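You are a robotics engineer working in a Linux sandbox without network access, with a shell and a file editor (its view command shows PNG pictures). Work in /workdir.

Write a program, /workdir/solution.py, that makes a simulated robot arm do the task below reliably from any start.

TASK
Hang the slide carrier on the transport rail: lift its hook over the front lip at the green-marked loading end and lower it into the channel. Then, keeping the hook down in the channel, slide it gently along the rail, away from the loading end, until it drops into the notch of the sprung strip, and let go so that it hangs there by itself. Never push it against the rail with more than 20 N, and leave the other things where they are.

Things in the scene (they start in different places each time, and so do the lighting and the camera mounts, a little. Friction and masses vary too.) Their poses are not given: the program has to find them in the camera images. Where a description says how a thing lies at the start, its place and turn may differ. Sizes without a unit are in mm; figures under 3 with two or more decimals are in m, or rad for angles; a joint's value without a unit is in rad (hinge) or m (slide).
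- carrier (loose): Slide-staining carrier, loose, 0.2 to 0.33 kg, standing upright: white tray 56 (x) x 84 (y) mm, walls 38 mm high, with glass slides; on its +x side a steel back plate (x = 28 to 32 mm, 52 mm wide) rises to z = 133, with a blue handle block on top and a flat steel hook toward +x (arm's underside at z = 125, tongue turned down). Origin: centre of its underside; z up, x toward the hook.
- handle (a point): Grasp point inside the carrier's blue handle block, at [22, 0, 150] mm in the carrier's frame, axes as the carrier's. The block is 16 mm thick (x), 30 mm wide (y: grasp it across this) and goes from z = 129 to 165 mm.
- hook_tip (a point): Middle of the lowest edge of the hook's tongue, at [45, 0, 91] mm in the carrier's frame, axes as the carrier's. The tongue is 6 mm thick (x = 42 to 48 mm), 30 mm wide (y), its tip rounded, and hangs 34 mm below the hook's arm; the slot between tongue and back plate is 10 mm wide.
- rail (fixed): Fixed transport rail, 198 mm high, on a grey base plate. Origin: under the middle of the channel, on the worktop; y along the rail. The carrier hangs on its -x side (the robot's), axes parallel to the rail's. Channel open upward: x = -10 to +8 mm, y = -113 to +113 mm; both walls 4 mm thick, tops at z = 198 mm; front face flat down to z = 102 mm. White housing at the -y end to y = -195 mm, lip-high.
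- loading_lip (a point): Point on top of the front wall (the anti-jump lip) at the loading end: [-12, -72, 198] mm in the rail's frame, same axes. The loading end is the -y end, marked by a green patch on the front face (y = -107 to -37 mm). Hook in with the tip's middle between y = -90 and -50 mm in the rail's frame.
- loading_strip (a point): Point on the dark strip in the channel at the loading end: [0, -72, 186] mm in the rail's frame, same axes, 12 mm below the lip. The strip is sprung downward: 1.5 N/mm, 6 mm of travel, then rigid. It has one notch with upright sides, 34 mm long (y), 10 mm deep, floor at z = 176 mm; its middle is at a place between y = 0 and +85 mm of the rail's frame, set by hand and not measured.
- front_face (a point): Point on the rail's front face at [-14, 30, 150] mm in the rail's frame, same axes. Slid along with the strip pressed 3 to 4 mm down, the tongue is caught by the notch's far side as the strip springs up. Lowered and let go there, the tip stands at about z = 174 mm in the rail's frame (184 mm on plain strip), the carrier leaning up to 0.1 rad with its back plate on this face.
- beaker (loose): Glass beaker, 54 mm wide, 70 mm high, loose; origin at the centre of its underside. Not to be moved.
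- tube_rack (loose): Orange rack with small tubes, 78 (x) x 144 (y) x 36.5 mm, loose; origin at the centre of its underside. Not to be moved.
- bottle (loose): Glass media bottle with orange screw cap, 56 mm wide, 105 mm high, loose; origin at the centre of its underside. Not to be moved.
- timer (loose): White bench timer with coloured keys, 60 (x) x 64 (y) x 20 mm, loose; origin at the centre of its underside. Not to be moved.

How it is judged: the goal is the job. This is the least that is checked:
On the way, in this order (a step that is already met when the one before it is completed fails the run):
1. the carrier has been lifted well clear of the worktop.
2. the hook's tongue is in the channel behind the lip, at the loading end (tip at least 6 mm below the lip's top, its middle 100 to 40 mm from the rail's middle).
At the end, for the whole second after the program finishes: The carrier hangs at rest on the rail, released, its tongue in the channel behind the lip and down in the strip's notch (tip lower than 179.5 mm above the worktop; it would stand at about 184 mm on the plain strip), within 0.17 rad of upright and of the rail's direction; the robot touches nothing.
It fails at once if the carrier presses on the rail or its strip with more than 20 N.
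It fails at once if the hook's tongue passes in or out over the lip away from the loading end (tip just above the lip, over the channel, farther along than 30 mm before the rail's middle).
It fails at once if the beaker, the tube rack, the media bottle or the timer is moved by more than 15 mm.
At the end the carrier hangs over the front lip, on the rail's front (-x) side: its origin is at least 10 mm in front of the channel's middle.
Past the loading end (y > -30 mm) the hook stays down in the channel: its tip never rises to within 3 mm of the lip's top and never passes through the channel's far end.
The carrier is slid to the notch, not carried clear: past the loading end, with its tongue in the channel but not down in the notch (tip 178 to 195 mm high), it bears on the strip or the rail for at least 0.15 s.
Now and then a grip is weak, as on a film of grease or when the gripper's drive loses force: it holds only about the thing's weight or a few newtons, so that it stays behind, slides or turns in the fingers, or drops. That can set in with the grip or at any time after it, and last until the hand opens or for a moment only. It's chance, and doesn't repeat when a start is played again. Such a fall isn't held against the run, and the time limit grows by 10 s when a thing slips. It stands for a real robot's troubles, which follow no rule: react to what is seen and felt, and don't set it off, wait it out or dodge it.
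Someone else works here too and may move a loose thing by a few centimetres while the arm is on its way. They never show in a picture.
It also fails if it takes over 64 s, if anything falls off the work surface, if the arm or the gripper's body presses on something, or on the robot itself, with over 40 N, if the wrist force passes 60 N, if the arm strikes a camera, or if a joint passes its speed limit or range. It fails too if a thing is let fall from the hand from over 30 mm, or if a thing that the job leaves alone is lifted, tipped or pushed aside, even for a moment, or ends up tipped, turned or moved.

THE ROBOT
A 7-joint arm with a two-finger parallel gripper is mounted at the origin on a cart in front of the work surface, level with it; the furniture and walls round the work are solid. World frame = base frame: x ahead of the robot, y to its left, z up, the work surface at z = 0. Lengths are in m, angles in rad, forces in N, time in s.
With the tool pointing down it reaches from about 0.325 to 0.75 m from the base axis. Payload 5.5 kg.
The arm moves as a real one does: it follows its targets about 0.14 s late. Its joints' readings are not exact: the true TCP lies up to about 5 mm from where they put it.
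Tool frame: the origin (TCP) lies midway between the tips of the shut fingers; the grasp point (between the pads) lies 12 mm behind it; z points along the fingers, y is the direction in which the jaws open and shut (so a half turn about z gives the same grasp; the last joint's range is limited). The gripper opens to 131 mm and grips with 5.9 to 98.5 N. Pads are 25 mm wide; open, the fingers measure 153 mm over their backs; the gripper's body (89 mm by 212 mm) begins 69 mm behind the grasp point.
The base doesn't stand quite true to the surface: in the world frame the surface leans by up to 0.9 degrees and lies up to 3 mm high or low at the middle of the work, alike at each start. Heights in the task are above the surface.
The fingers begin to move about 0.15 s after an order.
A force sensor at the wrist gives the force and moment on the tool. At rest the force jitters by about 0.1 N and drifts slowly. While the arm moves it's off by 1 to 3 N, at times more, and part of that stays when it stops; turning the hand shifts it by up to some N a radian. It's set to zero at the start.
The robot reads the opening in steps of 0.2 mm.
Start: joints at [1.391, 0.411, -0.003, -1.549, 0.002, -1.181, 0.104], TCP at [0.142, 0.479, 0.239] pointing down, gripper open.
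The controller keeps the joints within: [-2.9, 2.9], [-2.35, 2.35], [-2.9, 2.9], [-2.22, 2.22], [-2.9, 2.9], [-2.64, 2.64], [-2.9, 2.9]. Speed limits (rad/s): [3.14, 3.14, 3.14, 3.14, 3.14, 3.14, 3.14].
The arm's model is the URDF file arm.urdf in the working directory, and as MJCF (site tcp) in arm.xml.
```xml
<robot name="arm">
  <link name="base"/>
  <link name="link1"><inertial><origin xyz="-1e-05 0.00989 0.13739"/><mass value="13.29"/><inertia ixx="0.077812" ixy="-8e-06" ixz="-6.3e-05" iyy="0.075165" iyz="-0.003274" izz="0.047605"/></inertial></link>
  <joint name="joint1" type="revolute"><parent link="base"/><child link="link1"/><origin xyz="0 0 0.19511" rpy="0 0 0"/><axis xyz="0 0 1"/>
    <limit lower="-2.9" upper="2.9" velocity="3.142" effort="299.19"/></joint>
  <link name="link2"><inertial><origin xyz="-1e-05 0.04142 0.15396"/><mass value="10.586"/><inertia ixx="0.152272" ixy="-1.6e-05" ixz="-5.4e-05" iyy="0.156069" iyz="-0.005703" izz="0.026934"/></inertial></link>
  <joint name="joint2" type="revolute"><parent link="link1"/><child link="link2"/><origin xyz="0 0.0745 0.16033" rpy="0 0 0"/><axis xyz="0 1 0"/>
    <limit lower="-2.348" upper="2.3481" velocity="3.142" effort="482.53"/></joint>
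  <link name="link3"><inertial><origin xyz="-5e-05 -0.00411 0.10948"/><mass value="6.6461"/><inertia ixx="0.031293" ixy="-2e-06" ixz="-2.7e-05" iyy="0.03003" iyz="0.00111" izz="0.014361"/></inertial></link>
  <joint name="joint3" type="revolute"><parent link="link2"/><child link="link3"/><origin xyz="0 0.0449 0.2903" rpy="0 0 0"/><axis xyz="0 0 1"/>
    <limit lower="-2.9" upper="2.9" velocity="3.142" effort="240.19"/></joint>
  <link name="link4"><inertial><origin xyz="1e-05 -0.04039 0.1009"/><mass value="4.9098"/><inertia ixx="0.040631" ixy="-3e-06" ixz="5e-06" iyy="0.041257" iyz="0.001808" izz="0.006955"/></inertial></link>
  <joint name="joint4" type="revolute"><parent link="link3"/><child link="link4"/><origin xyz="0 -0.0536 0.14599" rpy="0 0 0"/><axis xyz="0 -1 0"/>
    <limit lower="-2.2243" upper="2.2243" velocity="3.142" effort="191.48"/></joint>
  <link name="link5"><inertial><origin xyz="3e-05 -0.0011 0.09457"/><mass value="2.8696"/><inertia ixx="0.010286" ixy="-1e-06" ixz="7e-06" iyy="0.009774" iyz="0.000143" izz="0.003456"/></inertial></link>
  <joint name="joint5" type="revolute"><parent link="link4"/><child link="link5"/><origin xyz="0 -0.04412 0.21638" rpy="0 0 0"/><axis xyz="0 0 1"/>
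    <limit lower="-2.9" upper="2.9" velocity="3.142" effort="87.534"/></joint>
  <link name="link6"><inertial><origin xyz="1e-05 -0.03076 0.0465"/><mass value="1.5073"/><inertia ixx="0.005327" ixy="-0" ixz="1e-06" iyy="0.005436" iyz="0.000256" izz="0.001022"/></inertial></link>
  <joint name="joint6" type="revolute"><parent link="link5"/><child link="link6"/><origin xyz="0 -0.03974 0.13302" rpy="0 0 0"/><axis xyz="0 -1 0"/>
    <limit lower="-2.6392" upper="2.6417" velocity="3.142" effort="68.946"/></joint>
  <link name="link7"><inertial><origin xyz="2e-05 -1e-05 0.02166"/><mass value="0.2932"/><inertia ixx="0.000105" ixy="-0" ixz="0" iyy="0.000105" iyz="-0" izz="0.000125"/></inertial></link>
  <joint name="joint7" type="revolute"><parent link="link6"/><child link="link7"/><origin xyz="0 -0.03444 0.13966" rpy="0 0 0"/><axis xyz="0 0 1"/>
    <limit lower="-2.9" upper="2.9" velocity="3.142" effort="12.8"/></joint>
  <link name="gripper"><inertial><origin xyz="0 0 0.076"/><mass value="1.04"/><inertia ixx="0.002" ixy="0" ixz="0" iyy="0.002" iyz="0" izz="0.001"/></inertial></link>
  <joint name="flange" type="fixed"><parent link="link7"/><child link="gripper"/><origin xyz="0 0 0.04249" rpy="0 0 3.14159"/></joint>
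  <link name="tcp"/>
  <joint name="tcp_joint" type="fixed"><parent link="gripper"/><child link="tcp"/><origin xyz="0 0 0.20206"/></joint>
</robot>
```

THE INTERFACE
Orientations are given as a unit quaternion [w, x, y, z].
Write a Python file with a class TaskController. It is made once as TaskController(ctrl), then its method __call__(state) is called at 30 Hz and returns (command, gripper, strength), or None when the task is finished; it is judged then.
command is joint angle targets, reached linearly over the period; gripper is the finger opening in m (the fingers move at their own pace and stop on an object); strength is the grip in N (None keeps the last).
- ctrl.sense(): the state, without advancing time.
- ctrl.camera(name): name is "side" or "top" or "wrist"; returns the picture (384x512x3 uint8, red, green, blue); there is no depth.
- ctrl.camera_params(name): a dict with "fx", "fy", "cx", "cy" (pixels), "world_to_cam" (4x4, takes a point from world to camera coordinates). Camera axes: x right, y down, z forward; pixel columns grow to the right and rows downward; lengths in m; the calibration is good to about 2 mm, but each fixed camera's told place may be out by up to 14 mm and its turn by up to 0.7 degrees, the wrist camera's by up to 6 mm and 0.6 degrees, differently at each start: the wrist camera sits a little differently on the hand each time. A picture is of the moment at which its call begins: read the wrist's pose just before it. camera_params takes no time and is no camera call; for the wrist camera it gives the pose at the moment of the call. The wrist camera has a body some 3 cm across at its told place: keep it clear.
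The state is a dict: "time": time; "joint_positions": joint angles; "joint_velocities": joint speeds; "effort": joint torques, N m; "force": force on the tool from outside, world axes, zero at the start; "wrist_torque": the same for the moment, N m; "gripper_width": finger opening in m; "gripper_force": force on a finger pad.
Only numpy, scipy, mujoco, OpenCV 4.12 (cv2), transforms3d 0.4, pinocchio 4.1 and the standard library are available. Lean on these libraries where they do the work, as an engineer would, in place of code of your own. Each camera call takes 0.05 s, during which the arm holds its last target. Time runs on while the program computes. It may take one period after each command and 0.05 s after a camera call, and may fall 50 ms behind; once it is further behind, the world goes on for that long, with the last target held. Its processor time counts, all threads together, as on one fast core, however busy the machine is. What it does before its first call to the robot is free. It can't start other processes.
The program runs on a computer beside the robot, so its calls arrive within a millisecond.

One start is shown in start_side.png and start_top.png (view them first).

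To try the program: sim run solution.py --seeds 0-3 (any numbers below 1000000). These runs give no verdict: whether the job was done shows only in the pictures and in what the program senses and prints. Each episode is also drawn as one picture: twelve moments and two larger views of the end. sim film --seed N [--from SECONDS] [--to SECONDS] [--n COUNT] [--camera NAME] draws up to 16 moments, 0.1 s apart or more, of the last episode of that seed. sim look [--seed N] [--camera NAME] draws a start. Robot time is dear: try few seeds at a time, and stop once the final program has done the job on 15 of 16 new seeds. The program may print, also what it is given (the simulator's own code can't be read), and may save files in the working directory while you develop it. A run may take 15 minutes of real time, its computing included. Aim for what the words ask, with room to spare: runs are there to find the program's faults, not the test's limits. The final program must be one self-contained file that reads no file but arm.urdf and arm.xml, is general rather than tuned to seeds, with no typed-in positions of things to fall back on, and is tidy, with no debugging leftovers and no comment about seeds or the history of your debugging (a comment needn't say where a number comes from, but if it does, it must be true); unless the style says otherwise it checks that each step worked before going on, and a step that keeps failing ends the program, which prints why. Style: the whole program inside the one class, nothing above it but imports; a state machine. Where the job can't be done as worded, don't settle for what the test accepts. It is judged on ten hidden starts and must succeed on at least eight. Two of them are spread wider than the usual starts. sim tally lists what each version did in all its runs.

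View /workdir/start_side.png

View /workdir/start_top.png

```bash
cd /workdir; ls -la; cat arm.xml; sim --help; nproc; python3 -V
```

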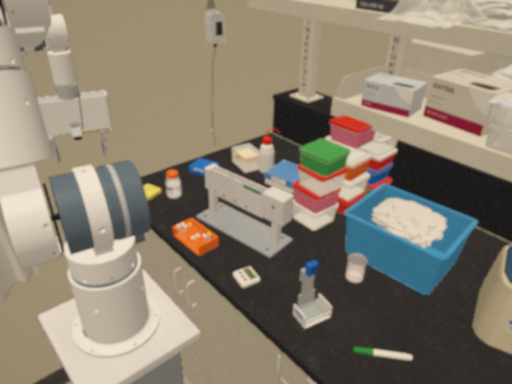

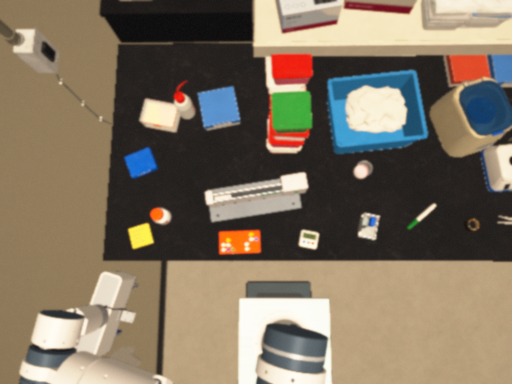

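```text
total 552
drwxr-xr-x  3 agent agent   4096 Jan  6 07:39 .
drwxr-xr-x 23 root  root    4096 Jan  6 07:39 ..
-rw-r--r--  1 agent agent   3505 Jan  1  1970 arm.urdf
-rw-r--r--  1 agent agent   2440 Jan  1  1970 arm.xml
drwxr-xr-x  2 agent agent   4096 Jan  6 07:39 pics
-rw-r--r--  1 agent agent 278687 Jan  1  1970 start_side.png
-rw-r--r--  1 agent agent 261786 Jan  1  1970 start_top.png
<mujoco model="arm">
  <compiler angle="radian" eulerseq="XYZ"/>
  <worldbody>
    <body name="link1" pos="0 0 0.19511" euler="0 0 0">
      <joint name="joint1" axis="0 0 1" range="-2.9 2.9" armature="8.39"/>
      <inertial pos="-1e-05 0.00989 0.13739" mass="13.29" fullinertia="0.077812 0.075165 0.047605 -8e-06 -6.3e-05 -0.003274"/>
      <body name="link2" pos="0 0.0745 0.16033" euler="0 0 0">
        <joint name="joint2" axis="0 1 0" range="-2.348 2.3481" armature="14.5"/>
        <inertial pos="-1e-05 0.04142 0.15396" mass="10.586" fullinertia="0.152272 0.156069 0.026934 -1.6e-05 -5.4e-05 -0.005703"/>
        <body name="link3" pos="0 0.0449 0.2903" euler="0 0 0">
          <joint name="joint3" axis="0 0 1" range="-2.9 2.9" armature="4.79"/>
          <inertial pos="-5e-05 -0.00411 0.10948" mass="6.6461" fullinertia="0.031293 0.03003 0.014361 -2e-06 -2.7e-05 0.00111"/>
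          <body name="link4" pos="0 -0.0536 0.14599" euler="0 0 0">
            <joint name="joint4" axis="0 -1 0" range="-2.2243 2.2243" armature="2.93"/>
            <inertial pos="1e-05 -0.04039 0.1009" mass="4.9098" fullinertia="0.040631 0.041257 0.006955 -3e-06 5e-06 0.001808"/>
            <body name="link5" pos="0 -0.04412 0.21638" euler="0 0 0">
              <joint name="joint5" axis="0 0 1" range="-2.9 2.9" armature="0.953"/>
              <inertial pos="3e-05 -0.0011 0.09457" mass="2.8696" fullinertia="0.010286 0.009774 0.003456 -1e-06 7e-06 0.000143"/>
              <body name="link6" pos="0 -0.03974 0.13302" euler="0 0 0">
                <joint name="joint6" axis="0 -1 0" range="-2.6392 2.6417" armature="0.546"/>
                <inertial pos="1e-05 -0.03076 0.0465" mass="1.5073" fullinertia="0.005327 0.005436 0.001022 -0 1e-06 0.000256"/>
                <body name="link7" pos="0 -0.03444 0.13966" euler="0 0 0">
                  <joint name="joint7" axis="0 0 1" range="-2.9 2.9" armature="0.0627"/>
                  <inertial pos="2e-05 -1e-05 0.02166" mass="0.2932" fullinertia="0.000105 0.000105 0.000125 -0 0 -0"/>
                  <body name="gripper" pos="0 0 0.04249" euler="0 0 3.14159">
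                    <inertial pos="0 0 0.076" mass="1.04" diaginertia="0.002 0.002 0.001"/>
                    <site name="tcp" pos="0 0 0.20206"/>
                  </body>
                </body>
              </body>
            </body>
          </body>
        </body>
      </body>
    </body>
  </worldbody>
</mujoco>usage: sim [-h] {run,look,film,tally} ...

positional arguments:
  {run,look,film,tally}

options:
  -h, --help            show this help message and exit
4
Python 3.13.15
```

```bash
cd /workdir; for c in run look film tally; do sim $c --help; done; ls pics; sim tally
```

```text
usage: sim run [-h] [--seeds SEEDS] [--film] program

positional arguments:
  program

options:
  -h, --help     show this help message and exit
  --seeds SEEDS
  --film
usage: sim look [-h] [--seed SEED] [--camera CAMERA]

options:
  -h, --help       show this help message and exit
  --seed SEED
  --camera CAMERA
usage: sim film [-h] [--seed SEED] [--from START] [--to STOP] [--n N]
                [--camera CAMERA]

options:
  -h, --help       show this help message and exit
  --seed SEED
  --from START
  --to STOP
  --n N
  --camera CAMERA
usage: sim tally [-h] [program]

positional arguments:
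  program

options:
  -h, --help  show this help message and exit
no runs yet
```

```bash
cd /workdir; for s in 0 1 2 3 4 5; do sim look --seed $s; done; sim look --seed 0 --camera wrist; ls pics
```

```text
picture: /workdir/pics/look_1.png
picture: /workdir/pics/look_2.png
picture: /workdir/pics/look_3.png
picture: /workdir/pics/look_4.png
picture: /workdir/pics/look_5.png
picture: /workdir/pics/look_6.png
picture: /workdir/pics/look_7.png
look_1.png
look_2.png
look_3.png
look_4.png
look_5.png
look_6.png
look_7.png
```

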